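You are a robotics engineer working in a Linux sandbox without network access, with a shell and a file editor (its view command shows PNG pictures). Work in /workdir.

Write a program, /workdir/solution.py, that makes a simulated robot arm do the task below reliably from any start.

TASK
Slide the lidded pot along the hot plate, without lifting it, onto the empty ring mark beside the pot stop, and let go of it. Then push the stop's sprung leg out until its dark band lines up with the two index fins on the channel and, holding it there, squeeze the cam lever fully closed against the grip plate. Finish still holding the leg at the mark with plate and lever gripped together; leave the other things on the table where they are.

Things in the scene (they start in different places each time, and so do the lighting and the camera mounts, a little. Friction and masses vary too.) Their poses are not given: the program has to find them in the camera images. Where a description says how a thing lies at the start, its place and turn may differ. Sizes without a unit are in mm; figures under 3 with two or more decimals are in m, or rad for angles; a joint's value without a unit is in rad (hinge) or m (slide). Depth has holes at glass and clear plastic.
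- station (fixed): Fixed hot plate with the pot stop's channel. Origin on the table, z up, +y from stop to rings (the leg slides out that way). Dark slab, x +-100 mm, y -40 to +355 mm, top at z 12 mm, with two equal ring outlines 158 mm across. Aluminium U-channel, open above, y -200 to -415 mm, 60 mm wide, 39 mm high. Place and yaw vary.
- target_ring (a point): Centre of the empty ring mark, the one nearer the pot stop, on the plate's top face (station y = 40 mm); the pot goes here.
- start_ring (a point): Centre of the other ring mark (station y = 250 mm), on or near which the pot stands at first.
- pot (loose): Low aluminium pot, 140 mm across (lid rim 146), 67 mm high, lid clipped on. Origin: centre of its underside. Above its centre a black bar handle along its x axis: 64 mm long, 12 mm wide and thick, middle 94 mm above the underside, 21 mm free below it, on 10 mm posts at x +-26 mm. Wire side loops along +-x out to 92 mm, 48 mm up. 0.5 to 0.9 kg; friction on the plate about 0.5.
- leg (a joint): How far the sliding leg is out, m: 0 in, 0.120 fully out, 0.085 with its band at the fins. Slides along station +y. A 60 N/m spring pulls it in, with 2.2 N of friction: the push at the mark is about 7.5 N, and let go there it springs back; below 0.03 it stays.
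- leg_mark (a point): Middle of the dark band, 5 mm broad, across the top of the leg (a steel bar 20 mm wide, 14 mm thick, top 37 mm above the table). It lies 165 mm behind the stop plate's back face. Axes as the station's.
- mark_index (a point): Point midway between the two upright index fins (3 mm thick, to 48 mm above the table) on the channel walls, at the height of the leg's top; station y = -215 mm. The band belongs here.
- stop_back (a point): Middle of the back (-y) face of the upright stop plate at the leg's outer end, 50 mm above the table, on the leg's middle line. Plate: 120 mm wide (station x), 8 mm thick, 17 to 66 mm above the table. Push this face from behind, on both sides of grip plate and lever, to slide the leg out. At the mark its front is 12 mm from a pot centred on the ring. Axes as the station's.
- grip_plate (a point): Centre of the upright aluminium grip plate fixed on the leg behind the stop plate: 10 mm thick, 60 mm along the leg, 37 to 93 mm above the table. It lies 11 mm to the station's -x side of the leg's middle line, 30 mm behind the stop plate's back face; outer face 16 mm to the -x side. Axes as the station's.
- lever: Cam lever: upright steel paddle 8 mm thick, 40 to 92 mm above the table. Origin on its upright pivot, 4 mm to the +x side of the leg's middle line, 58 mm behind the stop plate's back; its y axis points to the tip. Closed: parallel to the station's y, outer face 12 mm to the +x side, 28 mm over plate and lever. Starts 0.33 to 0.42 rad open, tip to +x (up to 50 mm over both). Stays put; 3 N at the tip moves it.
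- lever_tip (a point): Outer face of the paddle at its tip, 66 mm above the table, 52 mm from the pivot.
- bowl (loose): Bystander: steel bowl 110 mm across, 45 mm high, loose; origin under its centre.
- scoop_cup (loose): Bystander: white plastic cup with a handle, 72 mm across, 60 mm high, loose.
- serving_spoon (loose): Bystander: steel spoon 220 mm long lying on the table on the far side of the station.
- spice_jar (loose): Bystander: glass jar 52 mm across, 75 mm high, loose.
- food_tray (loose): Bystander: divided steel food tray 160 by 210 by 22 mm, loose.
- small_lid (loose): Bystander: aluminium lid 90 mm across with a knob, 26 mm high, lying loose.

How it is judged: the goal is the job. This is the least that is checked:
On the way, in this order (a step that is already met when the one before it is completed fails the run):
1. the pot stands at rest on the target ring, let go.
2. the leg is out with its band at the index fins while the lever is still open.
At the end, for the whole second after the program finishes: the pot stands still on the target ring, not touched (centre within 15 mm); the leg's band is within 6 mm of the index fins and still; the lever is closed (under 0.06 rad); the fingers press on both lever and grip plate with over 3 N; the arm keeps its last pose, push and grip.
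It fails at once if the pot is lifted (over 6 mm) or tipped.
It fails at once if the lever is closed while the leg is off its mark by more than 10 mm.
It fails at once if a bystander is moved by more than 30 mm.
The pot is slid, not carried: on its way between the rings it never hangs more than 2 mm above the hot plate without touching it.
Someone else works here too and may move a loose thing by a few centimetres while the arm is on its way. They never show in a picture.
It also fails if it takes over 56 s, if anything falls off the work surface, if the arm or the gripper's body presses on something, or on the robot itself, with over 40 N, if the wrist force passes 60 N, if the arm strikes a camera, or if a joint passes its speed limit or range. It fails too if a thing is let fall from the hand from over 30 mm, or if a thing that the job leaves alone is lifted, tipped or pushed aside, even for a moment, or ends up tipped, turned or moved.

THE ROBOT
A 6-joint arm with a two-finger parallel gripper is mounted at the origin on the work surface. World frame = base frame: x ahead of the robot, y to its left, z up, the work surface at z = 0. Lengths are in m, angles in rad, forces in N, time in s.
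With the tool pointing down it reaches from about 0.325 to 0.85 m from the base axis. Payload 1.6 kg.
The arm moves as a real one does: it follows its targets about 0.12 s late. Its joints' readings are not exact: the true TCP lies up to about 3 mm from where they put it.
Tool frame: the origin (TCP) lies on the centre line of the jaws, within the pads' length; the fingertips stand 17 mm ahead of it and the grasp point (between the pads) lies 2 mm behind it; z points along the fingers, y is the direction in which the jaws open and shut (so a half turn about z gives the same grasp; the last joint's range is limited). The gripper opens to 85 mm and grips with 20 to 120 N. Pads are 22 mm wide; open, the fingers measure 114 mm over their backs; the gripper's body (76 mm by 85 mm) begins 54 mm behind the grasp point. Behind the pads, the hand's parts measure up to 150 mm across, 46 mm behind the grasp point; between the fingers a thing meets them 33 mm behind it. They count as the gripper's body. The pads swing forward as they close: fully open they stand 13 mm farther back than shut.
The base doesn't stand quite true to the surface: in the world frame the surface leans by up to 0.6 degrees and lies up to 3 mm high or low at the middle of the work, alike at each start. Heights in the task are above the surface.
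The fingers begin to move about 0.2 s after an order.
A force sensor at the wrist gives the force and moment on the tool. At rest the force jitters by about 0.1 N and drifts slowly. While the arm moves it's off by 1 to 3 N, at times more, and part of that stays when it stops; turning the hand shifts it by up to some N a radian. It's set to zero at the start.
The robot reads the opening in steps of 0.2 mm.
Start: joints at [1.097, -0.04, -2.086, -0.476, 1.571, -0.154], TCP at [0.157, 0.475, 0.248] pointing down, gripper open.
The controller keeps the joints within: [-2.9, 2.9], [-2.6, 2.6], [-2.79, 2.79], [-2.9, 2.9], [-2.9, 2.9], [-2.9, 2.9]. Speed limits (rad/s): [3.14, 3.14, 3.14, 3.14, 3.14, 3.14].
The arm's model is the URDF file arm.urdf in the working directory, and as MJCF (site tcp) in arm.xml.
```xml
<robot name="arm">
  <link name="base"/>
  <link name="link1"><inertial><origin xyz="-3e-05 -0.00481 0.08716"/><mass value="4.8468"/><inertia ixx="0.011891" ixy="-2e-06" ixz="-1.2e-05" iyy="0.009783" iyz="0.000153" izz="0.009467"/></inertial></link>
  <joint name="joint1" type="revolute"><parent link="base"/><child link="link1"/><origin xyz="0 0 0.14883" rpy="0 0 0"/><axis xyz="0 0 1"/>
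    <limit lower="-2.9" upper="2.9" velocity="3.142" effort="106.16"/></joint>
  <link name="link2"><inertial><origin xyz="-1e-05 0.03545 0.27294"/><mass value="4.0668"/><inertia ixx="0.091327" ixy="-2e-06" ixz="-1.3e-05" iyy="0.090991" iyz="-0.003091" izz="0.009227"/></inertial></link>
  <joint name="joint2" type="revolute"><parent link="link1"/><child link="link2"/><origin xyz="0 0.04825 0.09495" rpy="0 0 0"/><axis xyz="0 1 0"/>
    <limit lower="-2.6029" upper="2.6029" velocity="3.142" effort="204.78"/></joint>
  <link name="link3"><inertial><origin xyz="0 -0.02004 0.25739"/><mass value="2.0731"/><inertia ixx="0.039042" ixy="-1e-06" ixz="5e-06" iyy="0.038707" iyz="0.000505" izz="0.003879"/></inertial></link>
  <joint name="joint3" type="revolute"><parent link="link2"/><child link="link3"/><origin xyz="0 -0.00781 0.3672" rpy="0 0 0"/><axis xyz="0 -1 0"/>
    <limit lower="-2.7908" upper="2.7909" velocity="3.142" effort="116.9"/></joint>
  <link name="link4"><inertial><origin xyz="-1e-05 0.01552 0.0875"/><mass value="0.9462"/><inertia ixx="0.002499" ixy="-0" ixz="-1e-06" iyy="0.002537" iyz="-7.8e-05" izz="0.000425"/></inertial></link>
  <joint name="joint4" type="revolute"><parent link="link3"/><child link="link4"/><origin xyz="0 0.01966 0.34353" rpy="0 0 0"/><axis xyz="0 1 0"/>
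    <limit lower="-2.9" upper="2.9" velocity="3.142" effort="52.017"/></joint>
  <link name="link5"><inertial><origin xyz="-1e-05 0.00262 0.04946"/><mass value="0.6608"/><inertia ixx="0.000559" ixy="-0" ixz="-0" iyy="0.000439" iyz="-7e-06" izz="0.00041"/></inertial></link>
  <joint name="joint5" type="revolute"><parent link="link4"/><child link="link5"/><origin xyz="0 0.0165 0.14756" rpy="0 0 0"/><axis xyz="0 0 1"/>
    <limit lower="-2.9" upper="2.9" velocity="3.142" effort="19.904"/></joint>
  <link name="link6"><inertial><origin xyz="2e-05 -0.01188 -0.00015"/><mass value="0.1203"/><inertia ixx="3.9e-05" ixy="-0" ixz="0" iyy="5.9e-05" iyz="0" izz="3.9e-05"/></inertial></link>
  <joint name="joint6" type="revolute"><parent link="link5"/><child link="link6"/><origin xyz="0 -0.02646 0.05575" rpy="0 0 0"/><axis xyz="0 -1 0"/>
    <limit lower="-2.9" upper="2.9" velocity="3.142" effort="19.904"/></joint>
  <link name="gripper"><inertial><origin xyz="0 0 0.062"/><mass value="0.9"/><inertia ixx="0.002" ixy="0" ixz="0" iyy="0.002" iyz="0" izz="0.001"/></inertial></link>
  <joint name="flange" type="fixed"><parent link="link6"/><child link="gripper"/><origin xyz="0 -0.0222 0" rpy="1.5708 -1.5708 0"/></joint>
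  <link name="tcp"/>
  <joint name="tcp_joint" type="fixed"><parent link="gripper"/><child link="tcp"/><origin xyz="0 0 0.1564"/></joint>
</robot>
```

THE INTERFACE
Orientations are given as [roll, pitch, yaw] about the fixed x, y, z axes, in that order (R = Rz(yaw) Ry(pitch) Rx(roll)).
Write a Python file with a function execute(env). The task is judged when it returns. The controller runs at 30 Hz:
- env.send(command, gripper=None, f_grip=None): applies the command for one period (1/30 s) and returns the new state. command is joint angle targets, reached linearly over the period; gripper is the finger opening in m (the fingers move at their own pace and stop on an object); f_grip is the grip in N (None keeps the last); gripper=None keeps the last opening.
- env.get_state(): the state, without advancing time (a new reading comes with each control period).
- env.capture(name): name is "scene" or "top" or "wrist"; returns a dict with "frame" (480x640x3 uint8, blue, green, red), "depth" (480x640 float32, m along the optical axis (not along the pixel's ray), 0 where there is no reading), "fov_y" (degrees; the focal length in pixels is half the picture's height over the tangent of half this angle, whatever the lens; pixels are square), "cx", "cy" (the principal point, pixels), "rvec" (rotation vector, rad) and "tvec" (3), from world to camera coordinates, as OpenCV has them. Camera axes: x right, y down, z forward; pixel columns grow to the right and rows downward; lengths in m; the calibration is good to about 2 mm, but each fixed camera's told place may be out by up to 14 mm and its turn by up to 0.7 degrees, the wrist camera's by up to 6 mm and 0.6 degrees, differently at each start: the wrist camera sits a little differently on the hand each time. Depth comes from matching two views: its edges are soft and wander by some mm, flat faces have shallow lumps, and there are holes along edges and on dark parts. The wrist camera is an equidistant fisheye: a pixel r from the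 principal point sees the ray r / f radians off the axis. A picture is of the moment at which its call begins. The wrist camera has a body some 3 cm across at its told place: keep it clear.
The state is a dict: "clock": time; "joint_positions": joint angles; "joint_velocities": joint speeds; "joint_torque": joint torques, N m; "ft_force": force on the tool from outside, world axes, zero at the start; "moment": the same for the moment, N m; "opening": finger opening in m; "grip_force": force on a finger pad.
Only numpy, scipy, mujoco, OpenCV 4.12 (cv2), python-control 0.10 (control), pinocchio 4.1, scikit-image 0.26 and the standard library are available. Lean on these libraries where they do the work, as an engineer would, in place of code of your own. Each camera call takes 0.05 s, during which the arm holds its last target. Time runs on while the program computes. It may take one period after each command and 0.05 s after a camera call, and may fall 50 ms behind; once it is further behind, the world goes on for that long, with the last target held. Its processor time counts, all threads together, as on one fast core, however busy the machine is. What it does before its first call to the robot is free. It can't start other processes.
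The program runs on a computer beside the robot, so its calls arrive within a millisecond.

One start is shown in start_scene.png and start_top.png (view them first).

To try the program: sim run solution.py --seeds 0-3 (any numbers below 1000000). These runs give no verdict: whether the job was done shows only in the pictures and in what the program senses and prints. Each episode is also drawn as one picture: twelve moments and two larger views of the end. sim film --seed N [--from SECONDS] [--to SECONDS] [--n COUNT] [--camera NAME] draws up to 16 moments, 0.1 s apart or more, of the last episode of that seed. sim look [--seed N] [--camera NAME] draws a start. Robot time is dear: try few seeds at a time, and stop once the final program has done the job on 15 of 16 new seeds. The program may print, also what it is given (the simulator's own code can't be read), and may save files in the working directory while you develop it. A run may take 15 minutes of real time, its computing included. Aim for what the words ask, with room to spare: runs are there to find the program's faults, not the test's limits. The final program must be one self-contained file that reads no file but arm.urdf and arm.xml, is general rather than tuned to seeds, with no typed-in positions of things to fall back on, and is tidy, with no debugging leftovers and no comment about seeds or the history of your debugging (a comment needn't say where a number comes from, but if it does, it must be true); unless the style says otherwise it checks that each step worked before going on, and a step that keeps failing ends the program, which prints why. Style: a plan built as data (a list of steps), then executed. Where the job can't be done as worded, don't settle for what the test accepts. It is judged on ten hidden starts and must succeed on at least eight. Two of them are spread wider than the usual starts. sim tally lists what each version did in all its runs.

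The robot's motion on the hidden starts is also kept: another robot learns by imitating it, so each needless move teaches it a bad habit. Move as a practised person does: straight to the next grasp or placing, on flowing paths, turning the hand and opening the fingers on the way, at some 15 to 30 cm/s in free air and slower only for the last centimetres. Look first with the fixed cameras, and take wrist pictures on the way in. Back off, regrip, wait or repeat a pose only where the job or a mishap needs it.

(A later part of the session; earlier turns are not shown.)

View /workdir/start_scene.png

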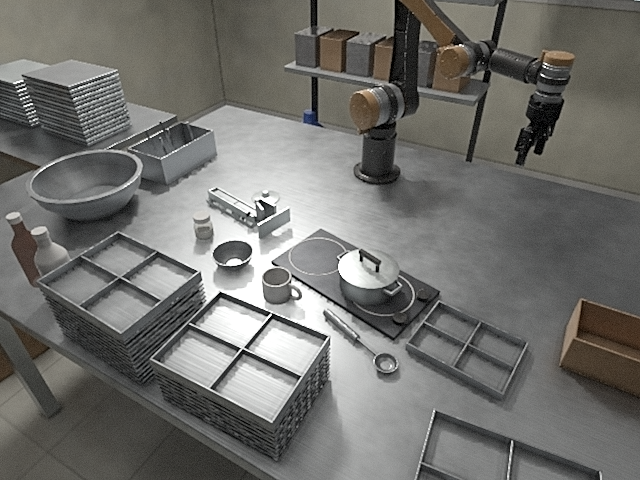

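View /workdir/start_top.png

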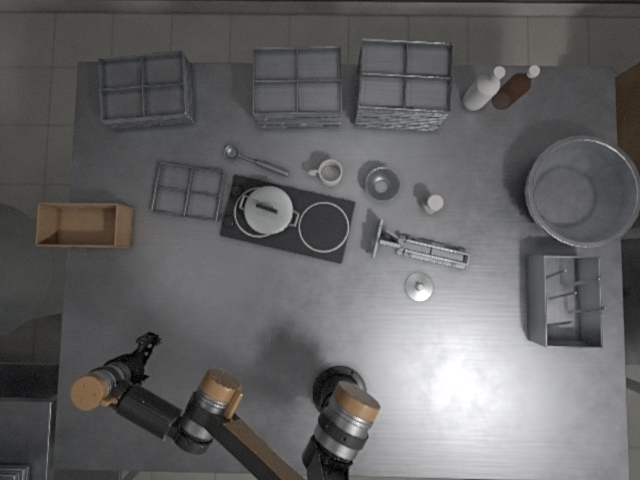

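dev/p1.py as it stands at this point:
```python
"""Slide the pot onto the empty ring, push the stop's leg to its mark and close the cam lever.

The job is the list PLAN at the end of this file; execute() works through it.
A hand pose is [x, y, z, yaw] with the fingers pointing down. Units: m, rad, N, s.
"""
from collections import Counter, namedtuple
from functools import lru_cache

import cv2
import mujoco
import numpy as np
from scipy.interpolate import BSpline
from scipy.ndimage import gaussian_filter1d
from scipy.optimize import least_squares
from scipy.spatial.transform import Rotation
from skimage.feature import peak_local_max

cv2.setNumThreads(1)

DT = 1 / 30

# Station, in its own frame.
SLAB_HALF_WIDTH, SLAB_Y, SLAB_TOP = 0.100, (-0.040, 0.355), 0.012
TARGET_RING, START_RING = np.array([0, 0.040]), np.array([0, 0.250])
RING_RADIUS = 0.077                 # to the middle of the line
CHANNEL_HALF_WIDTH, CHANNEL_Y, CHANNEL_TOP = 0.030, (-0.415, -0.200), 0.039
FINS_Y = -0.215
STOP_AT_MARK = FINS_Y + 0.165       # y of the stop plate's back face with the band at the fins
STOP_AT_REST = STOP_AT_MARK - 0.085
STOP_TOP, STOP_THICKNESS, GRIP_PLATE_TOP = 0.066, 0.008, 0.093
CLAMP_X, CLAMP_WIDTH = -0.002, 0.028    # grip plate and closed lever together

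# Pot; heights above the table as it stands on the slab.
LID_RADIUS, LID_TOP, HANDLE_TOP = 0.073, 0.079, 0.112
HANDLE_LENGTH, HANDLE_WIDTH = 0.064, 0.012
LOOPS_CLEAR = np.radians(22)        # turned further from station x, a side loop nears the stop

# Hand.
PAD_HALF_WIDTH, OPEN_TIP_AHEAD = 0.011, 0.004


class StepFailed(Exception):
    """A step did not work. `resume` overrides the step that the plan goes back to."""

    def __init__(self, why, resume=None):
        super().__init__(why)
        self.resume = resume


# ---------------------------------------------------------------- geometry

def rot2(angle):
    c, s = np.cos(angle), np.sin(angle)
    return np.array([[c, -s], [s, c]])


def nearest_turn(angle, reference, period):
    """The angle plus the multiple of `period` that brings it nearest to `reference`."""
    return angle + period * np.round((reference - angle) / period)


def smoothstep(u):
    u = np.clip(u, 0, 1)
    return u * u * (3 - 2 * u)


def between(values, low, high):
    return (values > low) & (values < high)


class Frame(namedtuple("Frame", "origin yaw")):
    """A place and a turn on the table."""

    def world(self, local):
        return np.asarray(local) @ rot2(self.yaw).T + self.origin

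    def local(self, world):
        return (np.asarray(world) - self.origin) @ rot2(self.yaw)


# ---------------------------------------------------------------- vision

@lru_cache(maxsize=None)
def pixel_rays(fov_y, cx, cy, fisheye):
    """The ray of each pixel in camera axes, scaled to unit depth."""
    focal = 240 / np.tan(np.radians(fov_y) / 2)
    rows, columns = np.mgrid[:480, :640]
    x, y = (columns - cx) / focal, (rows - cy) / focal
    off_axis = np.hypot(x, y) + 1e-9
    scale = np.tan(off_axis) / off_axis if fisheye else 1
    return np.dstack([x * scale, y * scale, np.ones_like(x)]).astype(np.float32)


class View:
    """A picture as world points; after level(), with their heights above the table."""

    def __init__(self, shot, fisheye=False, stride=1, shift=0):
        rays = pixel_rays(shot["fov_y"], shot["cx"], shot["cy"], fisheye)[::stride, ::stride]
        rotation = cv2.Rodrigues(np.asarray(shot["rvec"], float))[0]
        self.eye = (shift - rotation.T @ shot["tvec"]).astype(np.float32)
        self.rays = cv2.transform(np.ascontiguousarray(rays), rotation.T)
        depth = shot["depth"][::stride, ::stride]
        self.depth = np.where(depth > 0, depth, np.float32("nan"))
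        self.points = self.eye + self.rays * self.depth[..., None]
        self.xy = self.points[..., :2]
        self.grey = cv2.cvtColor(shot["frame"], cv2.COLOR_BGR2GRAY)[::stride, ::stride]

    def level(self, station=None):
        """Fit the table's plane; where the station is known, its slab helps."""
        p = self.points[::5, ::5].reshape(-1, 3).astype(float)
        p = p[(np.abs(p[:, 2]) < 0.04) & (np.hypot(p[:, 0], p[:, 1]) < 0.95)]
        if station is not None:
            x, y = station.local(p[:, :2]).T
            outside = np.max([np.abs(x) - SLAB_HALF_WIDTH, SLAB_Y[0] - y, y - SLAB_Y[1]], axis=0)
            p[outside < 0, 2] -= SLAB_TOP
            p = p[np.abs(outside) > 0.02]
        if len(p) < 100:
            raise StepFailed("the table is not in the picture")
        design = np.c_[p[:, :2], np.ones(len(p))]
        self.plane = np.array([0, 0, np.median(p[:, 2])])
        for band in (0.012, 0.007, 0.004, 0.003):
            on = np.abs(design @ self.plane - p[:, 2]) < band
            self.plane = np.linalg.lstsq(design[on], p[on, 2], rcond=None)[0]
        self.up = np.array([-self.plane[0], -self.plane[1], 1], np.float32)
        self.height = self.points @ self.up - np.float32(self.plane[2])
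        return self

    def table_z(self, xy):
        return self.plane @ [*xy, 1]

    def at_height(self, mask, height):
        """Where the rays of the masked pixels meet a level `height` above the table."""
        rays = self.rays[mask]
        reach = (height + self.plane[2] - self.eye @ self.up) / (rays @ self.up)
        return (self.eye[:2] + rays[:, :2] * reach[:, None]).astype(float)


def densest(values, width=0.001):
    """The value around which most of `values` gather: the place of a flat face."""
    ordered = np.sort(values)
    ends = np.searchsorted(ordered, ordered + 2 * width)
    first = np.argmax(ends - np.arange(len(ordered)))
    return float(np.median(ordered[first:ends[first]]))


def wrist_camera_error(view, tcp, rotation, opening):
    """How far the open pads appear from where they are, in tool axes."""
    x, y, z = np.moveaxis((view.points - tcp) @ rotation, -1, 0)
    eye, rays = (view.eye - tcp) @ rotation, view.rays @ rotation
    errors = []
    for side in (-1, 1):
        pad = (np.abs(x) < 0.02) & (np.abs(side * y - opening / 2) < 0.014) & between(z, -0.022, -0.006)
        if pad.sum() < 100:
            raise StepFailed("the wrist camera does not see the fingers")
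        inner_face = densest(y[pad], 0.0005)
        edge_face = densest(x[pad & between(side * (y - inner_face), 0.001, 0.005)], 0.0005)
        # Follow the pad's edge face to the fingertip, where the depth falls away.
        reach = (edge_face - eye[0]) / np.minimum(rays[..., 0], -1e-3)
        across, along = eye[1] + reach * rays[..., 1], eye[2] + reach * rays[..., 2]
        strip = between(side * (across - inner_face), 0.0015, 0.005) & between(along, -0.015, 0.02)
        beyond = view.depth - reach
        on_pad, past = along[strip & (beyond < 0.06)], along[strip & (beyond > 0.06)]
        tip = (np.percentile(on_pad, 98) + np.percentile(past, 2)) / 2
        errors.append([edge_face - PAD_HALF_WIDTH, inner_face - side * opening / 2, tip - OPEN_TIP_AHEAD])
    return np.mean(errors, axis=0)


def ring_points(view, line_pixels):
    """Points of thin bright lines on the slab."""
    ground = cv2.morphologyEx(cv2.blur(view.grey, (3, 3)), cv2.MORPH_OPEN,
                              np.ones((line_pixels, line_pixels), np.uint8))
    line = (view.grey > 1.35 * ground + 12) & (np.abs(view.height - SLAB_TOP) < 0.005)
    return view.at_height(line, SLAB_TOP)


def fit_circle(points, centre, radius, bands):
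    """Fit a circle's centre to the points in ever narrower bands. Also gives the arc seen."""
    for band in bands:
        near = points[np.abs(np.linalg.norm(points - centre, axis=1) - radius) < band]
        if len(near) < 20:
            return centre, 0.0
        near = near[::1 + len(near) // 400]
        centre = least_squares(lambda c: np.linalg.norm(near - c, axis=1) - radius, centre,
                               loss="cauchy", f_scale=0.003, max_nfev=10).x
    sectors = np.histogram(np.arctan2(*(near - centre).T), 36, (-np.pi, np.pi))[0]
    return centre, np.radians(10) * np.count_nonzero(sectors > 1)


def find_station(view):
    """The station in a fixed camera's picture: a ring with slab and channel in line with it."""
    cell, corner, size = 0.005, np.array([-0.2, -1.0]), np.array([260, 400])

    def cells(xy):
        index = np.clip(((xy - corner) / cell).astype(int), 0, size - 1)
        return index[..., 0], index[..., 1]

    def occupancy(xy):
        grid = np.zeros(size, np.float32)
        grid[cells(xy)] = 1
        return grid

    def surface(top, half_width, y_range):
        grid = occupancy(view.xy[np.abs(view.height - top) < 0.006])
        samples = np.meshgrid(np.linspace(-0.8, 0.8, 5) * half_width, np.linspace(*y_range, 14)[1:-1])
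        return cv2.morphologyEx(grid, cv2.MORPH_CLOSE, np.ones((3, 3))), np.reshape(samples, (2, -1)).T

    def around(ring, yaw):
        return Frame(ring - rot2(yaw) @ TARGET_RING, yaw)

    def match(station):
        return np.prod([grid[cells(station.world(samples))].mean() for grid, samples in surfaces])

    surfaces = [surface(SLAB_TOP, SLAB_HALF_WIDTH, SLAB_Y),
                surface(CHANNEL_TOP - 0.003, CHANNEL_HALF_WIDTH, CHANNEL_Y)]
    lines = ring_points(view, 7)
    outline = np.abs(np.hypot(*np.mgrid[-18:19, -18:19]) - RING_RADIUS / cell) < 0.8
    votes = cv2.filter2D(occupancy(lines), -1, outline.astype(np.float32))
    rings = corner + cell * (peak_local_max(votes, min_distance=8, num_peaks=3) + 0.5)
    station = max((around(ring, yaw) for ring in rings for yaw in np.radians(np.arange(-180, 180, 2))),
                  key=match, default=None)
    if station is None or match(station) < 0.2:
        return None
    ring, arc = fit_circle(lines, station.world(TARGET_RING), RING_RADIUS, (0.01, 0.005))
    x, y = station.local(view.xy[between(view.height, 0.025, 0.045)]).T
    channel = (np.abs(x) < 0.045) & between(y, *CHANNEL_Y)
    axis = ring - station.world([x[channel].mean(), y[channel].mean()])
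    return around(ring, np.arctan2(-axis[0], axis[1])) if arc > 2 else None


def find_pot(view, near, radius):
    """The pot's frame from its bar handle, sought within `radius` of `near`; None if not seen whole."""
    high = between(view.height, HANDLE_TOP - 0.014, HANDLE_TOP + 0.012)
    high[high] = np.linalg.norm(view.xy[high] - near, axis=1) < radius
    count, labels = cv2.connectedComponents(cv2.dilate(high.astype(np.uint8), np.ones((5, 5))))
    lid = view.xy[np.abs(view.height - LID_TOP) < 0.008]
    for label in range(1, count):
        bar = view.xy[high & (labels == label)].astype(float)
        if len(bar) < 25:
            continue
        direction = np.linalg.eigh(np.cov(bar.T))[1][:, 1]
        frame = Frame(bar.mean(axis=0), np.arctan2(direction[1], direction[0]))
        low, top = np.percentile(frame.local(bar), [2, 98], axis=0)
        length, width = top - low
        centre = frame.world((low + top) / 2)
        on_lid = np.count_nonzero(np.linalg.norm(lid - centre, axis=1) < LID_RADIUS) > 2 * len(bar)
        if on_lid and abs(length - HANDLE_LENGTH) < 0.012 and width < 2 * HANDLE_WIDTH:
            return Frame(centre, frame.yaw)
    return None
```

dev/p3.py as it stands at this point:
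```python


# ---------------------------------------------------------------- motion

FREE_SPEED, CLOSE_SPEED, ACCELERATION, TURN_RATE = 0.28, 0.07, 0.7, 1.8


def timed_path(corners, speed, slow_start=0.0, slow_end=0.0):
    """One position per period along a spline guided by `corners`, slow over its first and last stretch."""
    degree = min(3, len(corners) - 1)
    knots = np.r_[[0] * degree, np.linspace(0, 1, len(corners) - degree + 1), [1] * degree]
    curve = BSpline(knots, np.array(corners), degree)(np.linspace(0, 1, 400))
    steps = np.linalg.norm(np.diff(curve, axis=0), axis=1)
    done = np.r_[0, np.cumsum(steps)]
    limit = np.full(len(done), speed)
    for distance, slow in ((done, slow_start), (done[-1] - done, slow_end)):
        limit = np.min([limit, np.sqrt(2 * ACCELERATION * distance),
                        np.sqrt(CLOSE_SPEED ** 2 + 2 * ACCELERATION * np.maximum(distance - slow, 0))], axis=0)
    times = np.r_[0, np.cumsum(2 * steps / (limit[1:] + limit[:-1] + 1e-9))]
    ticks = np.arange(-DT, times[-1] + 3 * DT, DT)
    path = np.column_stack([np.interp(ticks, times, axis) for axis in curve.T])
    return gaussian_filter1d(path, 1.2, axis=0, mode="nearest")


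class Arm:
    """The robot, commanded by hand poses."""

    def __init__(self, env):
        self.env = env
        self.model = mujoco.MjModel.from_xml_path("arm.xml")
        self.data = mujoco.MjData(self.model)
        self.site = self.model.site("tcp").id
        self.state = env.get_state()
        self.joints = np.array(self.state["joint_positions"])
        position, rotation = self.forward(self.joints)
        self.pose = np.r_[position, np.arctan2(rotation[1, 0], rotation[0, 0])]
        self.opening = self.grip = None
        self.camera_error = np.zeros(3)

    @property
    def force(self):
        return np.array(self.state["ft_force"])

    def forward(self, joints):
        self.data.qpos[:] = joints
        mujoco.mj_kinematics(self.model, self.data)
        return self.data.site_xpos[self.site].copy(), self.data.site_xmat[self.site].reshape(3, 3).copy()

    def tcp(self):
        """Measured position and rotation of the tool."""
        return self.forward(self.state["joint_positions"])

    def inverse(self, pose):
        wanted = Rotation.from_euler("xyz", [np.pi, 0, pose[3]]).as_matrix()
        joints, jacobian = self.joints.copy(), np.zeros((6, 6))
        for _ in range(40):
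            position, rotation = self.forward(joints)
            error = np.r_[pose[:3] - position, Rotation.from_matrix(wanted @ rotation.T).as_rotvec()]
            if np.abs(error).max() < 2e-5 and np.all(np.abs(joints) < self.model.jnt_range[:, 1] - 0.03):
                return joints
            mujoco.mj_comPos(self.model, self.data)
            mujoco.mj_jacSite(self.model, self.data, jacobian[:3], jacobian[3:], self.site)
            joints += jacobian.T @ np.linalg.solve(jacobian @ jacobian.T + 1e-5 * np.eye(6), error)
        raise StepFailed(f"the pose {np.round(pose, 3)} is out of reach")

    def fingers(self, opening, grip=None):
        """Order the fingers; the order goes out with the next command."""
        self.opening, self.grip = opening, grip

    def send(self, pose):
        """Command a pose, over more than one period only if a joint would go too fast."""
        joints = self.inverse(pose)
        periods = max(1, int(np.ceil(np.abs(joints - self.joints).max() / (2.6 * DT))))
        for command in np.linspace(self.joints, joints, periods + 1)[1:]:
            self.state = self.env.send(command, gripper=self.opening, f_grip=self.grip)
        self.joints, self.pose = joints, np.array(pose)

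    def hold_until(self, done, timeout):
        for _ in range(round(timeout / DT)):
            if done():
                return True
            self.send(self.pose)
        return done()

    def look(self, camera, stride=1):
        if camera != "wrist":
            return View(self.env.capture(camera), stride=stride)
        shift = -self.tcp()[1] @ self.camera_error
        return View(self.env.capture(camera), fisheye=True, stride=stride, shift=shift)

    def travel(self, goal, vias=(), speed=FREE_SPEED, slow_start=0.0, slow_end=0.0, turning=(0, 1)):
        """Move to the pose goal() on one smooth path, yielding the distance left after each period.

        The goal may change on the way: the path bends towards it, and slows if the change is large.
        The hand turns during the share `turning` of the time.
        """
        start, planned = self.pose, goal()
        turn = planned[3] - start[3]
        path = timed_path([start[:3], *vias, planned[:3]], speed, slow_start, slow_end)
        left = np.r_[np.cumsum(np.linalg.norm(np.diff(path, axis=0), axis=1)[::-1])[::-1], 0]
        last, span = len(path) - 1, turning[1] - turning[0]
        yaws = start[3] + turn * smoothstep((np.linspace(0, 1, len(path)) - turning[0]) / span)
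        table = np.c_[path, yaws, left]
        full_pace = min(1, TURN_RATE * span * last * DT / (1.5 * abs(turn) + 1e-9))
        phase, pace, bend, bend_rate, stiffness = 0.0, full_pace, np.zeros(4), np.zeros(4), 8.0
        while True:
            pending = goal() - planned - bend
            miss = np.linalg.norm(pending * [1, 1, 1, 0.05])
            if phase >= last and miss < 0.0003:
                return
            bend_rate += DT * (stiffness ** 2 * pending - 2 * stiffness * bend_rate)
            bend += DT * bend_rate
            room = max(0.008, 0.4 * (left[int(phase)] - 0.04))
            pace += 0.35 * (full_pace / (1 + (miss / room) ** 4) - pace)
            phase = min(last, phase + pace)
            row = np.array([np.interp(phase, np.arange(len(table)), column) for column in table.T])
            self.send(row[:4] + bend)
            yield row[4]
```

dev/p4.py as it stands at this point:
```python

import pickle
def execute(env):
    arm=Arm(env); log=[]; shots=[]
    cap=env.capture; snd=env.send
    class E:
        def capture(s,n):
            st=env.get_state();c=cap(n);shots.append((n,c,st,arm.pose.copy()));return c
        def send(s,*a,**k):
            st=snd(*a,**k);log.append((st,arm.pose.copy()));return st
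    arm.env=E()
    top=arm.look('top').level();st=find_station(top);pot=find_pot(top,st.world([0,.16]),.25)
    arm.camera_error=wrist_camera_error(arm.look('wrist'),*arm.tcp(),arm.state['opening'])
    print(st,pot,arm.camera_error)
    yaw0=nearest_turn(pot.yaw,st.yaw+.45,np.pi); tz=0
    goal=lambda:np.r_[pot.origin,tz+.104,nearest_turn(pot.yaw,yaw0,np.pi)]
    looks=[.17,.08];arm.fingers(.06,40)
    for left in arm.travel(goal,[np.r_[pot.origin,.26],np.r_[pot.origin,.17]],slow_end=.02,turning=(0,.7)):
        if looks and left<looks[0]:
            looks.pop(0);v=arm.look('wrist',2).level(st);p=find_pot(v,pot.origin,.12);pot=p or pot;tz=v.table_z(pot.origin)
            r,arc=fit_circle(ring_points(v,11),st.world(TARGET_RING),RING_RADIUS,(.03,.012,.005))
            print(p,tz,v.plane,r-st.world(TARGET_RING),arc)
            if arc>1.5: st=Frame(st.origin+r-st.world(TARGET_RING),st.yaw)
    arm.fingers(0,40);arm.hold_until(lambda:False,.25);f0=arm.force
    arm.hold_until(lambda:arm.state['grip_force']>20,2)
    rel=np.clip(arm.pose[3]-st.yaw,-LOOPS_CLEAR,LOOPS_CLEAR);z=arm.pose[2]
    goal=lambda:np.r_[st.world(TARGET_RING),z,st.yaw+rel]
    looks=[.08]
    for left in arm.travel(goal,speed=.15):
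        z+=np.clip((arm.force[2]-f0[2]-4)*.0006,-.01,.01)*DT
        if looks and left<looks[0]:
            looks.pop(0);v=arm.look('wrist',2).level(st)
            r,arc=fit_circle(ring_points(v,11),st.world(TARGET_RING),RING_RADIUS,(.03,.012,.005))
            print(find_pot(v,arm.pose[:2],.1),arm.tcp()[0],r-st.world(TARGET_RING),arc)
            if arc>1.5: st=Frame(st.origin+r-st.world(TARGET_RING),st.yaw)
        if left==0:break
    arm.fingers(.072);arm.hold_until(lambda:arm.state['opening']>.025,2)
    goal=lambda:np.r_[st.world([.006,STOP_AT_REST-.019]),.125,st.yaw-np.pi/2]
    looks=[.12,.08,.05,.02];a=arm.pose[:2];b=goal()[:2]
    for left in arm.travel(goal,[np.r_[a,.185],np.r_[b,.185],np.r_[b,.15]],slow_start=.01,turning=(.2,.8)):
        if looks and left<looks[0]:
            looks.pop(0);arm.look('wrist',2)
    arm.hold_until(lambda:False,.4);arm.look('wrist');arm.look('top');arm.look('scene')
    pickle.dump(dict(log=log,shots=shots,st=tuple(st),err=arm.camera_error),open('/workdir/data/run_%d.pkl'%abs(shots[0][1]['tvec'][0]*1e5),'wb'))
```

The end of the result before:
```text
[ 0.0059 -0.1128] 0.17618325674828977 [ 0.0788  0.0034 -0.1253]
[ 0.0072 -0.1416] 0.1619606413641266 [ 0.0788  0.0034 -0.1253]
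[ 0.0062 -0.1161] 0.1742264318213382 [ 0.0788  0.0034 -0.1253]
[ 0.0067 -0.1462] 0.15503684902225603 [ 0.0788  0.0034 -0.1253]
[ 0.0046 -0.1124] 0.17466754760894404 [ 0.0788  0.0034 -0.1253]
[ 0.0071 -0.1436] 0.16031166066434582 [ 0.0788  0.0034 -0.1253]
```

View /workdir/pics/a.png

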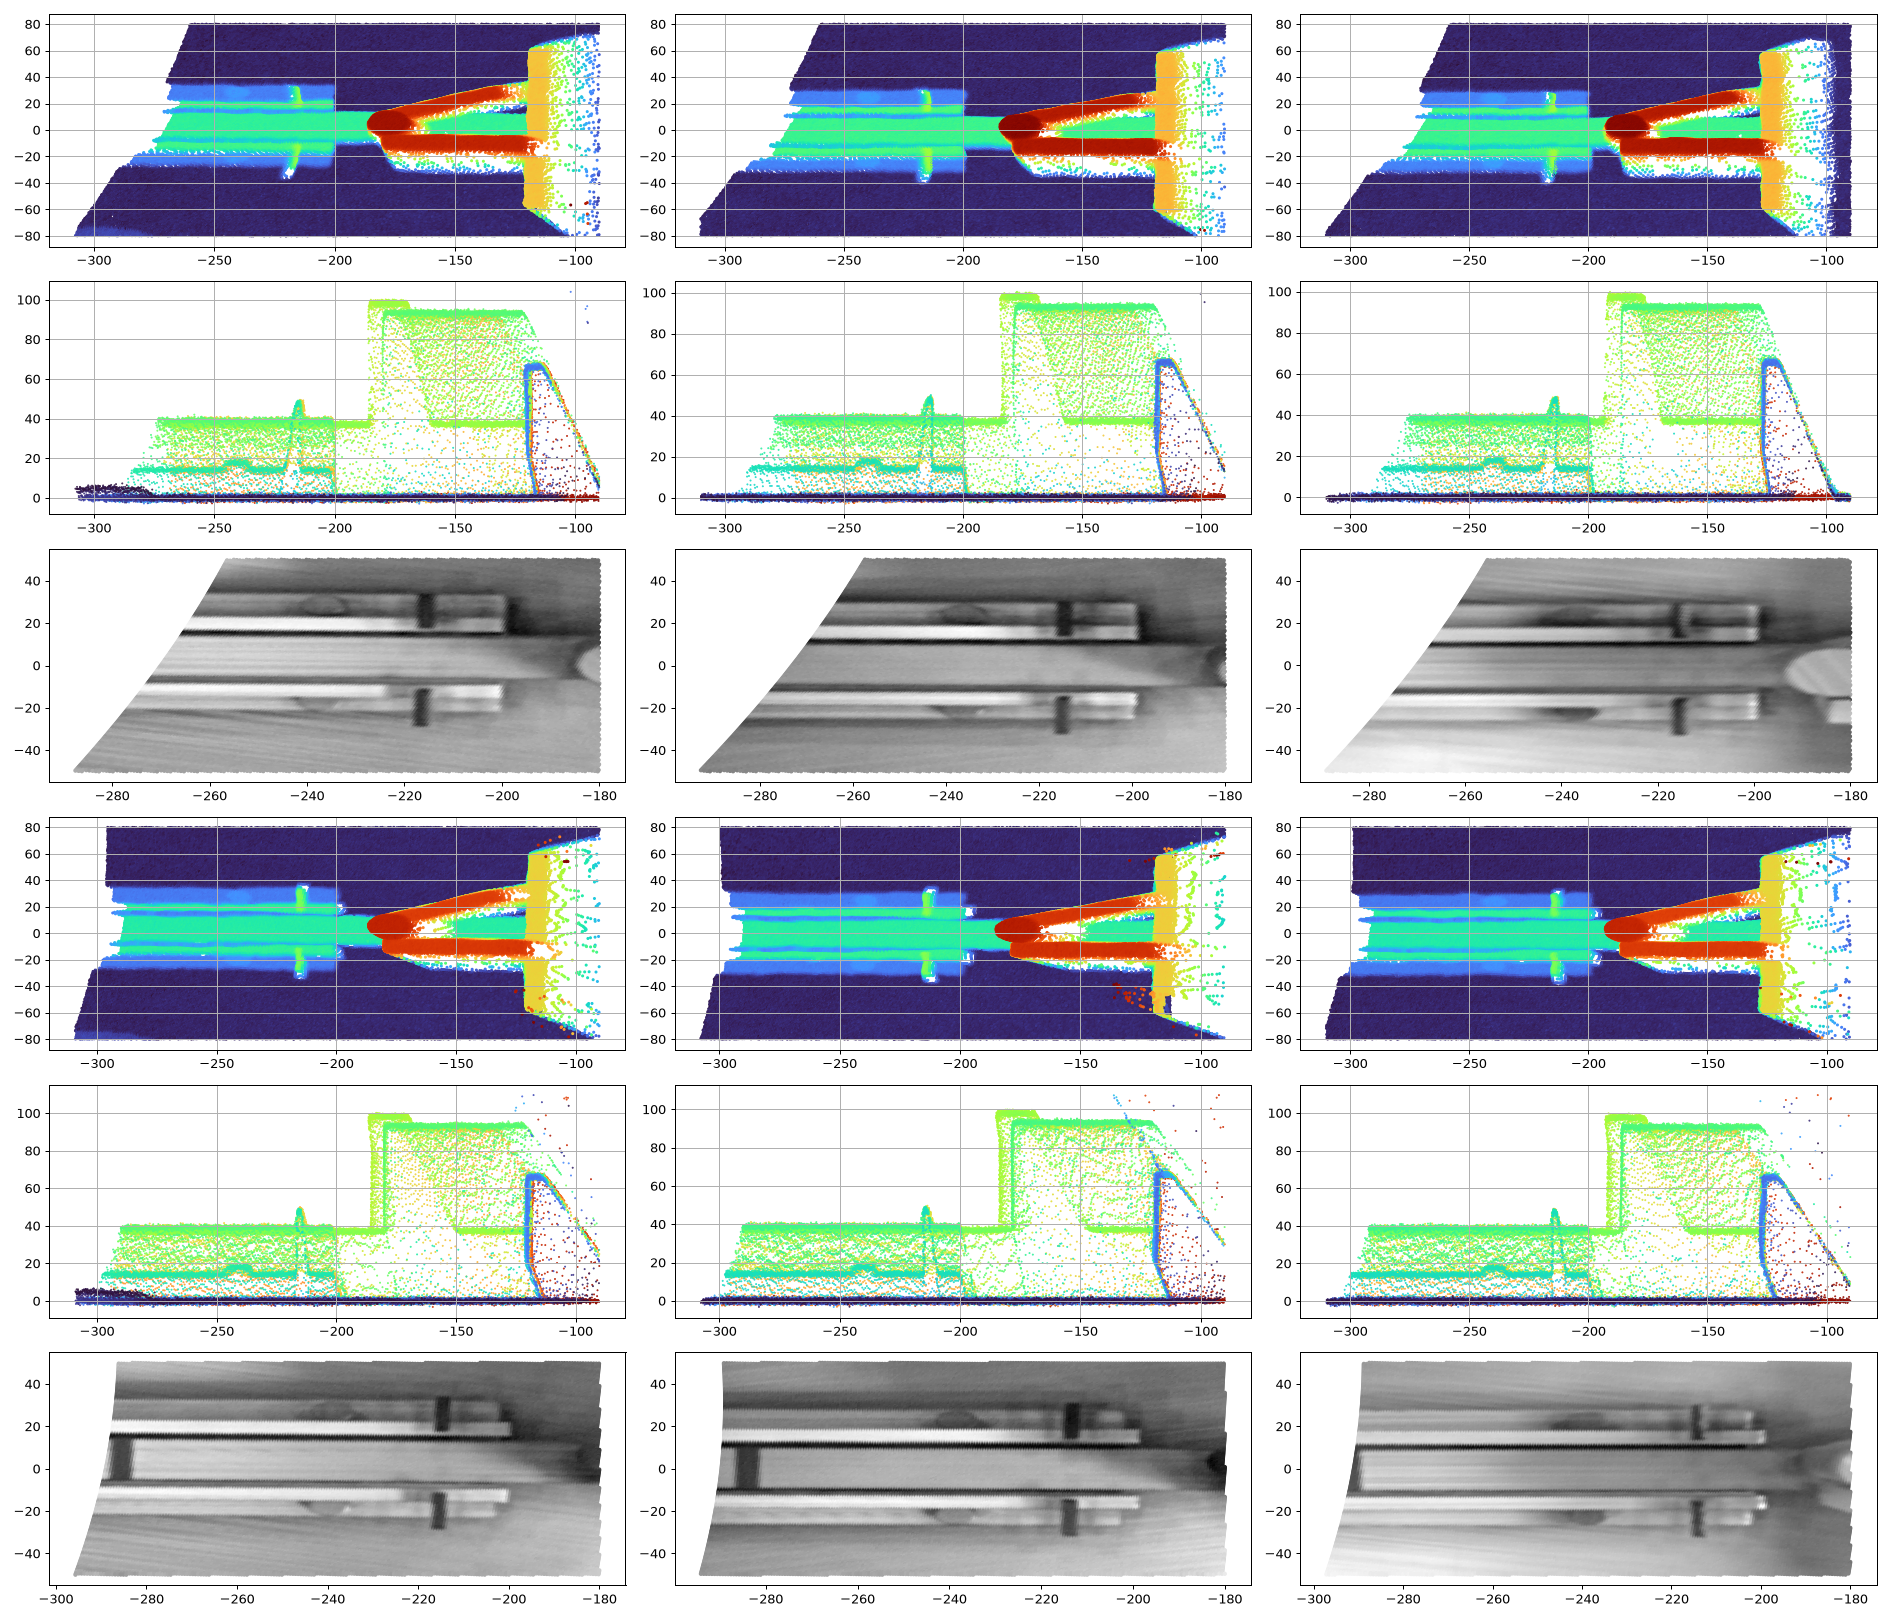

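```bash
cd /workdir; cat > dev/p2.py <<'E'


def find_lid(view, near):
    """The pot's centre from the rim of its lid, which shows even when fingers hide the handle."""
    kernel = np.ones((7, 7), np.uint8)
    lid = cv2.morphologyEx((np.abs(view.height - LID_TOP) < 0.009).astype(np.uint8), cv2.MORPH_OPEN, kernel)
    beside_drop = cv2.dilate((view.height < LID_TOP - 0.03).astype(np.uint8), kernel)
    rim = (lid > cv2.erode(lid, None)) & (beside_drop > 0)
    centre, arc = fit_circle(view.xy[rim].astype(float), near, LID_RADIUS - 0.001, 0.08)
    return centre if arc > 1.7 else None


def align_to_rings(view, station):
    """The station shifted onto what a wrist picture shows of its two rings; None if too little."""
    lines, ring = ring_points(view, 11), station.world(TARGET_RING)
    both = np.vstack([lines, lines + ring - station.world(START_RING)])
    centre, arc = fit_circle(both, ring, RING_RADIUS, 0.04)
    return Frame(station.origin + centre - ring, station.yaw) if arc > 1.7 else None


def stop_from_afar(view, station):
    """Rough station y of the stop plate's back face in a fixed camera's picture; None if unseen."""
    x, y = station.local(view.xy[between(view.height, 0.04, STOP_TOP + 0.006)]).T
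    wings = between(np.abs(x), 0.038, 0.058) & between(y, STOP_AT_REST - 0.015, STOP_AT_MARK + 0.015)
    return np.median(y[wings]) - STOP_THICKNESS / 2 if wings.sum() > 5 else None


def stop_back_face(view, station):
    """Station y of the stop plate's back face in a wrist picture, and its skew; None if unseen."""
    x, y = station.local(view.xy[between(view.height, 0.04, STOP_TOP - 0.004)]).T
    near = (np.abs(x) < 0.055) & between(y, STOP_AT_REST - 0.015, STOP_AT_MARK + 0.015)
    near &= ~between(x, -0.02, 0.016)       # leave out the rear ends of grip plate and pivot
    if near.sum() < 40:
        return None
    skew, back = 0.0, densest(y[near])
    for band in (0.003, 0.0015):
        face = near & (np.abs(y - back - skew * x) < band)
        if face.sum() < 40:
            return None
        skew, back = np.polyfit(x[face], y[face], 1)
    return back, skew


def align_to_stop(view, station):
    """The station fitted to stop plate, grip plate and fins in a wrist picture, and the plate's y in it."""
    face = stop_back_face(view, station)
    if face is None or abs(face[1]) > 0.08:
        return None
    plate = Frame(station.world([0, face[0]]), station.yaw + face[1])
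    x, y = plate.local(view.xy[np.abs(view.height - GRIP_PLATE_TOP) < 0.003]).T
    tops = x[(np.abs(x) < 0.03) & between(y, -0.04, -0.01)]
    if len(tops) < 40:
        return None
    middle = np.median(tops[tops < np.percentile(tops, 10) + 0.011]) - GRIP_PLATE_X
    x, y = plate.local(view.xy[between(view.height, FINS_TOP - 0.005, FINS_TOP + 0.003)]).T
    fins = y[between(np.abs(x - middle), 0.017, 0.033) & (np.abs(y + face[0] - FINS_Y) < 0.015)]
    if len(fins) < 6:
        return None
    origin_y = np.median(fins) - FINS_Y
    return Frame(plate.world([middle, origin_y]), plate.yaw), -origin_y
E
cat > dev/p4.py <<'E'


# ---------------------------------------------------------------- the job

HANDLE_GRASP_HEIGHT = HANDLE_TOP - 0.008
PUSH_HEIGHT = GRIP_PLATE_TOP - PALM_BEHIND + 0.005
STRADDLE_OPENING, STRADDLE_X = 0.072, 0.006     # clears grip plate and open lever on both sides
GRIP, SLIDE_PRESS, BUMP_FORCE = 40.0, 4.0, 18.0


class Job:
    """What is known about the scene, and the steps that act on it."""

    def __init__(self, env):
        self.arm = Arm(env)
        self.station = self.pot = self.stop_y = None
        self.survey_camera = self.surveyed_ring = None
        self.table_z = 0.0
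        self.pad_reach = PAD_HALF_WIDTH     # from the TCP to the stop plate while pushing
        self.free_force = np.zeros(3)
        self.squeeze = GRIP

    def wrist_view(self):
        return self.arm.look("wrist", stride=2).level(self.station)

    def stop_pose(self, x, back_y):
        """The hand astride the clamp with its pads' edges at station y `back_y`, camera over the channel."""
        return np.r_[self.station.world([x, back_y - self.pad_reach]),
                     self.table_z + PUSH_HEIGHT, self.station.yaw - np.pi / 2]

    def guard(self, baseline):
        if np.linalg.norm(self.arm.force - baseline) > BUMP_FORCE:
            raise StepFailed("the hand ran into something")

    def band_error(self):
        """How far the band is past the fins, from a wrist picture of the stop plate."""
        face = stop_back_face(self.wrist_view(), self.station)
        if face is None:
            raise StepFailed("the stop plate is not in view")
        self.stop_y = face[0]
        return self.stop_y - STOP_AT_MARK

    def calibrate_wrist_camera(self):
        arm = self.arm
        error = wrist_camera_error(arm.look("wrist"), *arm.tcp(), arm.state["opening"])
        if np.abs(error).max() > 0.012:
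            raise StepFailed("the fingers do not appear where they should")
        arm.camera_error = error

    def survey(self):
        for camera in ("top", "scene"):
            view = self.arm.look(camera).level()
            self.station = find_station(view)
            if self.station is None:
                continue
            self.pot = find_pot(view, self.station.world(START_RING), 0.25)
            self.stop_y = stop_from_afar(view, self.station)
            if self.pot is not None and self.stop_y is not None:
                self.survey_camera, self.surveyed_ring = camera, self.station.world(TARGET_RING)
                return
        raise StepFailed("the fixed cameras do not show station, stop and pot")

    def grasp_pot(self):
        arm, baseline = self.arm, self.arm.force
        # Of the two equal grasps, the one that turns the hand less over the whole job.
        yaw = nearest_turn(self.pot.yaw, self.station.yaw + LOOPS_CLEAR, np.pi)

        def goal():
            return np.r_[self.pot.origin, self.table_z + HANDLE_GRASP_HEIGHT,
                         nearest_turn(self.pot.yaw, yaw, np.pi)]

        vias = [np.r_[self.pot.origin, z] for z in (max(arm.pose[2], 0.22), 0.19)]
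        next_look, last_look, seen = 0.12, 0.05, False
        for left in arm.travel(goal, vias, slow_end=0.02, turning=(0, 0.65)):
            self.guard(baseline)
            if left < next_look:
                view = self.wrist_view()
                self.table_z = view.table_z(self.pot.origin)
                pot = find_pot(view, self.pot.origin, 0.13)
                if pot is not None:
                    self.pot, seen = pot, True
                elif (centre := find_lid(view, self.pot.origin)) is not None:
                    self.pot = Frame(centre, self.pot.yaw)
                if left > last_look:
                    self.station = align_to_rings(view, self.station) or self.station
                    next_look = last_look
                elif seen:
                    next_look = 0
                else:
                    raise StepFailed("the wrist camera does not see the pot's handle")
            if left < 0.015:
                arm.fingers(0, GRIP)
        self.free_force = arm.force
        gripped = arm.hold_until(lambda: arm.state["grip_force"] > GRIP / 2, 1.2)
        if not gripped or abs(arm.state["opening"] - HANDLE_WIDTH) > 0.004:
            raise StepFailed(f"the fingers closed to {arm.state['opening'] * 1000:.0f} mm, not on the handle")

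    def slide_pot(self):
        """Slide it under a light downward press, turning its side loops out of the stop's way."""
        arm = self.arm
        yaw = self.station.yaw + np.clip(arm.pose[3] - self.station.yaw, -LOOPS_CLEAR, LOOPS_CLEAR)
        z, in_hand = arm.pose[2], np.zeros(2)

        def goal():
            return np.r_[self.station.world(TARGET_RING) - rot2(yaw) @ in_hand, z, yaw]

        looked = False
        for left in arm.travel(goal, speed=0.16, press=self.free_force[2] + SLIDE_PRESS):
            self.guard(self.free_force + [0, 0, SLIDE_PRESS])
            if left < 0.10 and not looked:
                looked, view = True, self.wrist_view()
                self.station = align_to_rings(view, self.station) or self.station
                hand = arm.frame()
                if (centre := find_lid(view, hand.origin)) is not None:
                    in_hand = hand.local(centre)
            self.pot = Frame(arm.frame().world(in_hand), arm.pose[3])
        if arm.state["grip_force"] < GRIP / 2 or arm.state["opening"] < HANDLE_WIDTH / 2:
            raise StepFailed("the handle slipped out of the fingers")

    def release_pot(self):
        arm = self.arm
        arm.fingers(STRADDLE_OPENING)
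        if not arm.hold_until(lambda: arm.state["opening"] > HANDLE_WIDTH + 0.005, 1.0):
            raise StepFailed("the fingers did not open")

    def straddle_clamp(self):
        """Over the pot and down behind the stop plate, a finger on each side of grip plate and lever."""
        arm, baseline = self.arm, self.arm.force

        def goal():
            return self.stop_pose(STRADDLE_X, self.stop_y - 0.006)

        start, end, top = arm.pose[:2], goal()[:2], max(arm.pose[2], 0.18)
        vias = [np.r_[start, top], np.r_[end, top], np.r_[end, 0.14]]
        next_look = 0.10
        arm.fingers(STRADDLE_OPENING)
        for left in arm.travel(goal, vias, slow_end=0.02, turning=(0.08, 0.72)):
            self.guard(baseline)
            if left < next_look:
                view = self.wrist_view()
                if (found := align_to_stop(view, self.station)) is not None:
                    self.station, self.stop_y = found
                    self.table_z, next_look = view.table_z(end), 0
                elif left > 0.065:
                    next_look = left - 0.02
                else:
                    raise StepFailed("the wrist camera does not see the stop and its fins")

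    def check_pot(self):
        """With the arm out of the way, see that the pot stands on its ring."""
        pot = find_pot(self.arm.look(self.survey_camera).level(), self.surveyed_ring, 0.15)
        if pot is None:
            print("the pot is hidden from the fixed camera; going by where the hand left it")
            return
        offset = pot.origin - self.surveyed_ring
        self.pot = Frame(self.station.world(TARGET_RING) + offset, pot.yaw)
        report = f"the pot stands {np.linalg.norm(offset) * 1000:.1f} mm from the ring's centre"
        if np.linalg.norm(offset) > 0.011:
            raise StepFailed(report)
        print(report)

    def push_leg(self):
        arm, baseline = self.arm, self.arm.force
        for _ in range(3):
            for _ in arm.travel(lambda: self.stop_pose(STRADDLE_X, STOP_AT_MARK),
                                speed=0.13, slow_start=0.008, slow_end=0.01):
                self.guard(baseline)
            arm.hold_until(arm.is_still, 0.5)
            error = self.band_error()
            if abs(error) < 0.002:
                return
            if abs(error) > 0.010:
                break
            self.pad_reach += error
        raise StepFailed(f"the band is {error * 1000:+.1f} mm from the fins")

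    def squeeze_lever(self):
        """Close the fingers, centring them on the clamp as the lever swings in."""
        arm = self.arm
        arm.fingers(0, self.squeeze)
        for _ in arm.travel(lambda: self.stop_pose(CLAMP_X, STOP_AT_MARK), speed=CLOSE_SPEED):
            pass
        closed = arm.hold_until(lambda: arm.state["grip_force"] > GRIP / 2 and arm.is_still()
                                and abs(arm.state["opening"] - CLAMP_WIDTH) < 0.0015, 1.5)
        error = self.band_error()
        report = (f"the fingers hold {arm.state['opening'] * 1000:.1f} mm with "
                  f"{arm.state['grip_force']:.0f} N; the band is {error * 1000:+.1f} mm from the fins")
        if abs(error) > 0.004:
            self.pad_reach += np.clip(error, -0.004, 0.004)
        if not closed or abs(error) > 0.004:
            raise StepFailed(report)
        print(report)

    def back_off(self):
        """After a mishap: let go and rise clear of everything."""
        arm = self.arm
        arm.fingers(FULL_OPENING)
        arm.hold_until(lambda: arm.state["opening"] > 0.05, 1.0)
        above = np.r_[arm.pose[:2], 0.22, arm.pose[3]]
        for _ in arm.travel(lambda: above, slow_start=0.01):
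            pass

    def ease_leg_in(self):
        """After a mishap: follow the leg back in, so that it does not snap, and rise."""
        for _ in self.arm.travel(lambda: self.stop_pose(STRADDLE_X, STOP_AT_REST), speed=0.13):
            pass
        self.stop_y, self.pad_reach = STOP_AT_REST, PAD_HALF_WIDTH
        self.back_off()

    def grip_harder(self):
        self.squeeze += 20


# Each step checks its own result. If it fails, `recover` is run and the plan resumes at `resume`.
Step = namedtuple("Step", "action recover resume")
PLAN = [
    Step(Job.survey, None, Job.survey),
    Step(Job.calibrate_wrist_camera, None, Job.calibrate_wrist_camera),
    Step(Job.grasp_pot, Job.back_off, Job.grasp_pot),
    Step(Job.slide_pot, Job.back_off, Job.grasp_pot),
    Step(Job.release_pot, None, Job.release_pot),
    Step(Job.straddle_clamp, Job.back_off, Job.straddle_clamp),
    Step(Job.check_pot, Job.back_off, Job.grasp_pot),
    Step(Job.push_leg, Job.ease_leg_in, Job.straddle_clamp),
    Step(Job.squeeze_lever, Job.grip_harder, Job.squeeze_lever),
]
ATTEMPTS = 3


def execute(env):
    job, failures, index = Job(env), Counter(), 0
    while index < len(PLAN):
        step = PLAN[index]
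        name = step.action.__name__
        try:
            step.action(job)
            index += 1
            continue
        except StepFailed as why:
            failures[name] += 1
            print(f"{name} failed: {why}")
        if failures[name] == ATTEMPTS:
            print(f"giving up: {name} failed {ATTEMPTS} times")
            return
        try:
            if step.recover:
                step.recover(job)
        except StepFailed as why:
            print(f"giving up: no recovery from {name}: {why}")
            return
        index = [planned.action for planned in PLAN].index(step.resume)
    print("done: holding the leg at its mark with the lever closed")
E
cat dev/p1.py dev/p2.py dev/p3.py dev/p4.py > solution.py
python3 - <<'E'
s=open('solution.py').read()
def R(a,b):
    global s
    assert s.count(a)==1,a
    s=s.replace(a,b)
R('''    """A step did not work. `resume` overrides the step that the plan goes back to."""

    def __init__(self, why, resume=None):
        super().__init__(why)
        self.resume = resume
''','''    """A step did not work; the message says why."""
''')
R("FINS_Y = -0.215","FINS_Y, FINS_TOP = -0.215, 0.048")
R("STOP_TOP, STOP_THICKNESS, GRIP_PLATE_TOP = 0.066, 0.008, 0.093","STOP_TOP, STOP_THICKNESS = 0.066, 0.008\nGRIP_PLATE_X, GRIP_PLATE_TOP = -0.011, 0.093")
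R("# Hand.\nPAD_HALF_WIDTH, OPEN_TIP_AHEAD = 0.011, 0.004","# Hand; ahead of and behind the TCP.\nFULL_OPENING, PAD_HALF_WIDTH, OPEN_TIP_AHEAD, PALM_BEHIND = 0.085, 0.011, 0.004, 0.035")
a=s.index("def fit_circle");b=s.index("def find_station")
s=s[:a]+'''def fit_circle(points, near, radius, search):
    """The centre, within `search` of `near`, of a circle among the points, and the arc of it seen."""
    points = points[np.abs(np.linalg.norm(points - near, axis=1) - radius) < search + 0.005]
    points = points[::1 + len(points) // 500]
    if len(points) < 20:
        return near, 0.0
    trials = near + np.mgrid[-search:search:0.004, -search:search:0.004].reshape(2, -1).T
    centre = trials[np.argmax((np.abs(cdist(trials, points[::2]) - radius) < 0.004).sum(axis=1))]
    on = points[np.abs(np.linalg.norm(points - centre, axis=1) - radius) < 0.006]
    if len(on) < 20:
        return near, 0.0
    centre = least_squares(lambda c: np.linalg.norm(on - c, axis=1) - radius, centre,
                           loss="cauchy", f_scale=0.003, max_nfev=10).x
    sectors = np.histogram(np.arctan2(*(on - centre).T), 36, (-np.pi, np.pi))[0]
    return centre, np.radians(10) * np.count_nonzero(sectors > 1)


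'''+s[b:]
R("RING_RADIUS, (0.01, 0.005))","RING_RADIUS, 0.008)")
R("from scipy.spatial.transform","from scipy.spatial.distance import cdist\nfrom scipy.spatial.transform")
R('''    def inverse(self''','''    def frame(self):
        """Measured place and turn of the hand over the table."""
        position, rotation = self.tcp()
        return Frame(position[:2], np.arctan2(rotation[1, 0], rotation[0, 0]))

    def is_still(self):
        return np.abs(self.state["joint_velocities"]).max() < 0.015

    def inverse(self''')
R('''        position, rotation = self.forward(self.joints)
        self.pose = np.r_[position, np.arctan2(rotation[1, 0], rotation[0, 0])]
''','''        self.pose = np.r_[self.tcp()[0], self.frame().yaw]
''')
R("slow_end=0.0, turning=(0, 1)):","slow_end=0.0, turning=(0, 1), press=None):")
R('''of the time.
''','''of the time. With `press`, its height gives way
        so that the wrist sensor reads that upward force.
''')
R("        while True:\n","        rise = 0.0\n        while True:\n")
R("            self.send(row[:4] + bend)","            if press is not None:\n                rise += DT * np.clip(PRESS_GAIN * (self.force[2] - press), -0.006, 0.006)\n            self.send(row[:4] + bend + [0, 0, rise, 0])")
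R("0.28, 0.07, 0.7, 1.8\n","0.28, 0.07, 0.7, 2.1\nPRESS_GAIN = 0.0004                 # m/s per N\n")
open('solution.py','w').write(s)
E
cat > dev/wrap.py <<'E'

import pickle
_exec=execute
def _spy(n):
    f=globals()[n]
    def g(*a,**k):
        r=f(*a,**k);print('  .',n,str(r).replace('np.float64','').replace('array',''));return r
    globals()[n]=g
for _n in('find_pot','find_lid','align_to_rings','align_to_stop','stop_back_face','find_station','stop_from_afar','wrist_camera_error'):_spy(_n)
np.set_printoptions(precision=4,suppress=True)
def execute(env):
    log=[];shots=[]
    class E:
        def get_state(s):return env.get_state()
        def capture(s,n):
            st=env.get_state();c=env.capture(n);shots.append((n,c,st));return c
        def send(s,*a,**k):
            st=env.send(*a,**k);log.append((st,a[0]));return st
    e=E()
    try:
        _exec(e)
        for _ in range(20): e.send(log[-1][1])
    finally:
        k=int(abs(shots[0][1]['tvec'][0]*1e5));print('log',k)
        pickle.dump(dict(log=log,shots=shots),open('/workdir/data/run_%d.pkl'%k,'wb'))
E
cat solution.py dev/wrap.py > dev/run.py; sim run dev/run.py --seeds 0-2
```

```text
seed 0: stopped at 8.62 s: the force at the wrist passed 60 N (8.62 s)
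  peaks (forces smoothed over 0.04 s; joint_speed as a share of its limit): {'wrist_N': 61.39, 'joint_speed': 0.39}
  printed:
      . find_station Frame(origin=([0.5216, 0.0374]), yaw=(-0.25558996444938087))
      . find_pot Frame(origin=([0.5548, 0.2009]), yaw=(2.717809099403861))
      . stop_from_afar -0.1197033392250281
      . wrist_camera_error [-0.0036  0.0026 -0.0041]
      . find_pot Frame(origin=([0.5483, 0.1987]), yaw=(2.7215539379206275))
      . align_to_rings Frame(origin=([0.5143, 0.0347]), yaw=(-0.25558996444938087))
      . find_pot Frame(origin=([0.5482, 0.1982]), yaw=(2.7096155356525))
      . align_to_rings Frame(origin=([0.5138, 0.0341]), yaw=(-0.25558996444938087))
      . find_lid [0.5449 0.1894]
      . stop_back_face ((-0.12032839377330566), (0.011733662126527468))
      . align_to_stop (Frame(origin=([0.5146, 0.0334]), yaw=(-0.2438563023228534)), (-0.11983505135746192))
      . find_pot Frame(origin=([0.5297, 0.0774]), yaw=(2.748243085201369))
    the pot stands 2.4 mm from the ring's centre
      . stop_back_face ((-0.05201422154546915), (0.01536613757404257))
      . stop_back_face ((-0.05018656553680497), (0.011567323590154688))
    log 4265
seed 1: stopped at 8.95 s: the force at the wrist passed 60 N (8.95 s)
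  peaks (forces smoothed over 0.04 s; joint_speed as a share of its limit): {'wrist_N': 63.53, 'joint_speed': 0.55}
  printed:
      . find_station Frame(origin=([ 0.5188, -0.0145]), yaw=(0.2203090089333382))
      . find_pot Frame(origin=([0.4603, 0.2204]), yaw=(1.678018352818197))
      . stop_from_afar -0.1183764731021018
      . wrist_camera_error [-0.0027 -0.0034 -0.0044]
      . find_pot Frame(origin=([0.4722, 0.2004]), yaw=(1.7330821522857762))
      . align_to_rings Frame(origin=([ 0.5296, -0.0366]), yaw=(0.2203090089333382))
      . find_pot Frame(origin=([0.4701, 0.2012]), yaw=(1.7210828779687708))
      . align_to_rings Frame(origin=([ 0.5282, -0.0371]), yaw=(0.2203090089333382))
      . find_lid [0.4932 0.1138]
      . stop_back_face ((-0.11833578005465618), (0.0065771435158142))
      . align_to_stop (Frame(origin=([ 0.5274, -0.0358]), yaw=(0.22688615244915242)), (-0.11981176250014675))
      . find_pot Frame(origin=([0.5102, 0.0252]), yaw=(-2.533156783166544))
    the pot stands 0.6 mm from the ring's centre
      . stop_back_face ((-0.05125653302362005), (0.0007223548776371973))
    log 7004
seed 2: ran (11.08 s)
  peaks (forces smoothed over 0.04 s; joint_speed as a share of its limit): {'wrist_N': 35.56, 'joint_speed': 0.45}
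  printed:
      . find_station Frame(origin=([ 0.4991, -0.0285]), yaw=(-0.2085095501700991))
      . find_pot Frame(origin=([0.559 , 0.2391]), yaw=(2.8532167851706336))
      . stop_from_afar -0.12821396991994724
      . wrist_camera_error [-0.0042  0.0013 -0.0034]
      . find_pot Frame(origin=([0.5473, 0.2324]), yaw=(2.9262361343604626))
      . align_to_rings Frame(origin=([ 0.4885, -0.0355]), yaw=(-0.2085095501700991))
      . find_pot Frame(origin=([0.5481, 0.2329]), yaw=(2.913072978642244))
      . align_to_rings Frame(origin=([ 0.4871, -0.0352]), yaw=(-0.2085095501700991))
      . find_lid [0.5203 0.1212]
      . stop_back_face ((-0.12692949470789078), (-0.0019475167831546959))
      . align_to_stop (Frame(origin=([ 0.4872, -0.034 ]), yaw=(-0.21045706695325378)), (-0.12805932208985307))
      . find_pot Frame(origin=([0.5061, 0.0076]), yaw=(2.971781304371773))
    the pot stands 3.2 mm from the ring's centre
      . stop_back_face ((-0.05110782293835213), (0.004637331630864597))
      . stop_back_face ((-0.049731325625661675), (0.0036651502587651333))
    the fingers hold 27.4 mm with 42 N; the band is +0.3 mm from the fins
    done: holding the leg at its mark with the lever closed
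    log 3070
seed 0 drawn, picture: /workdir/pics/film_12_0.png
seed 1 drawn, picture: /workdir/pics/film_12_1.png
seed 2 drawn, picture: /workdir/pics/film_12_2.png
3 run
```

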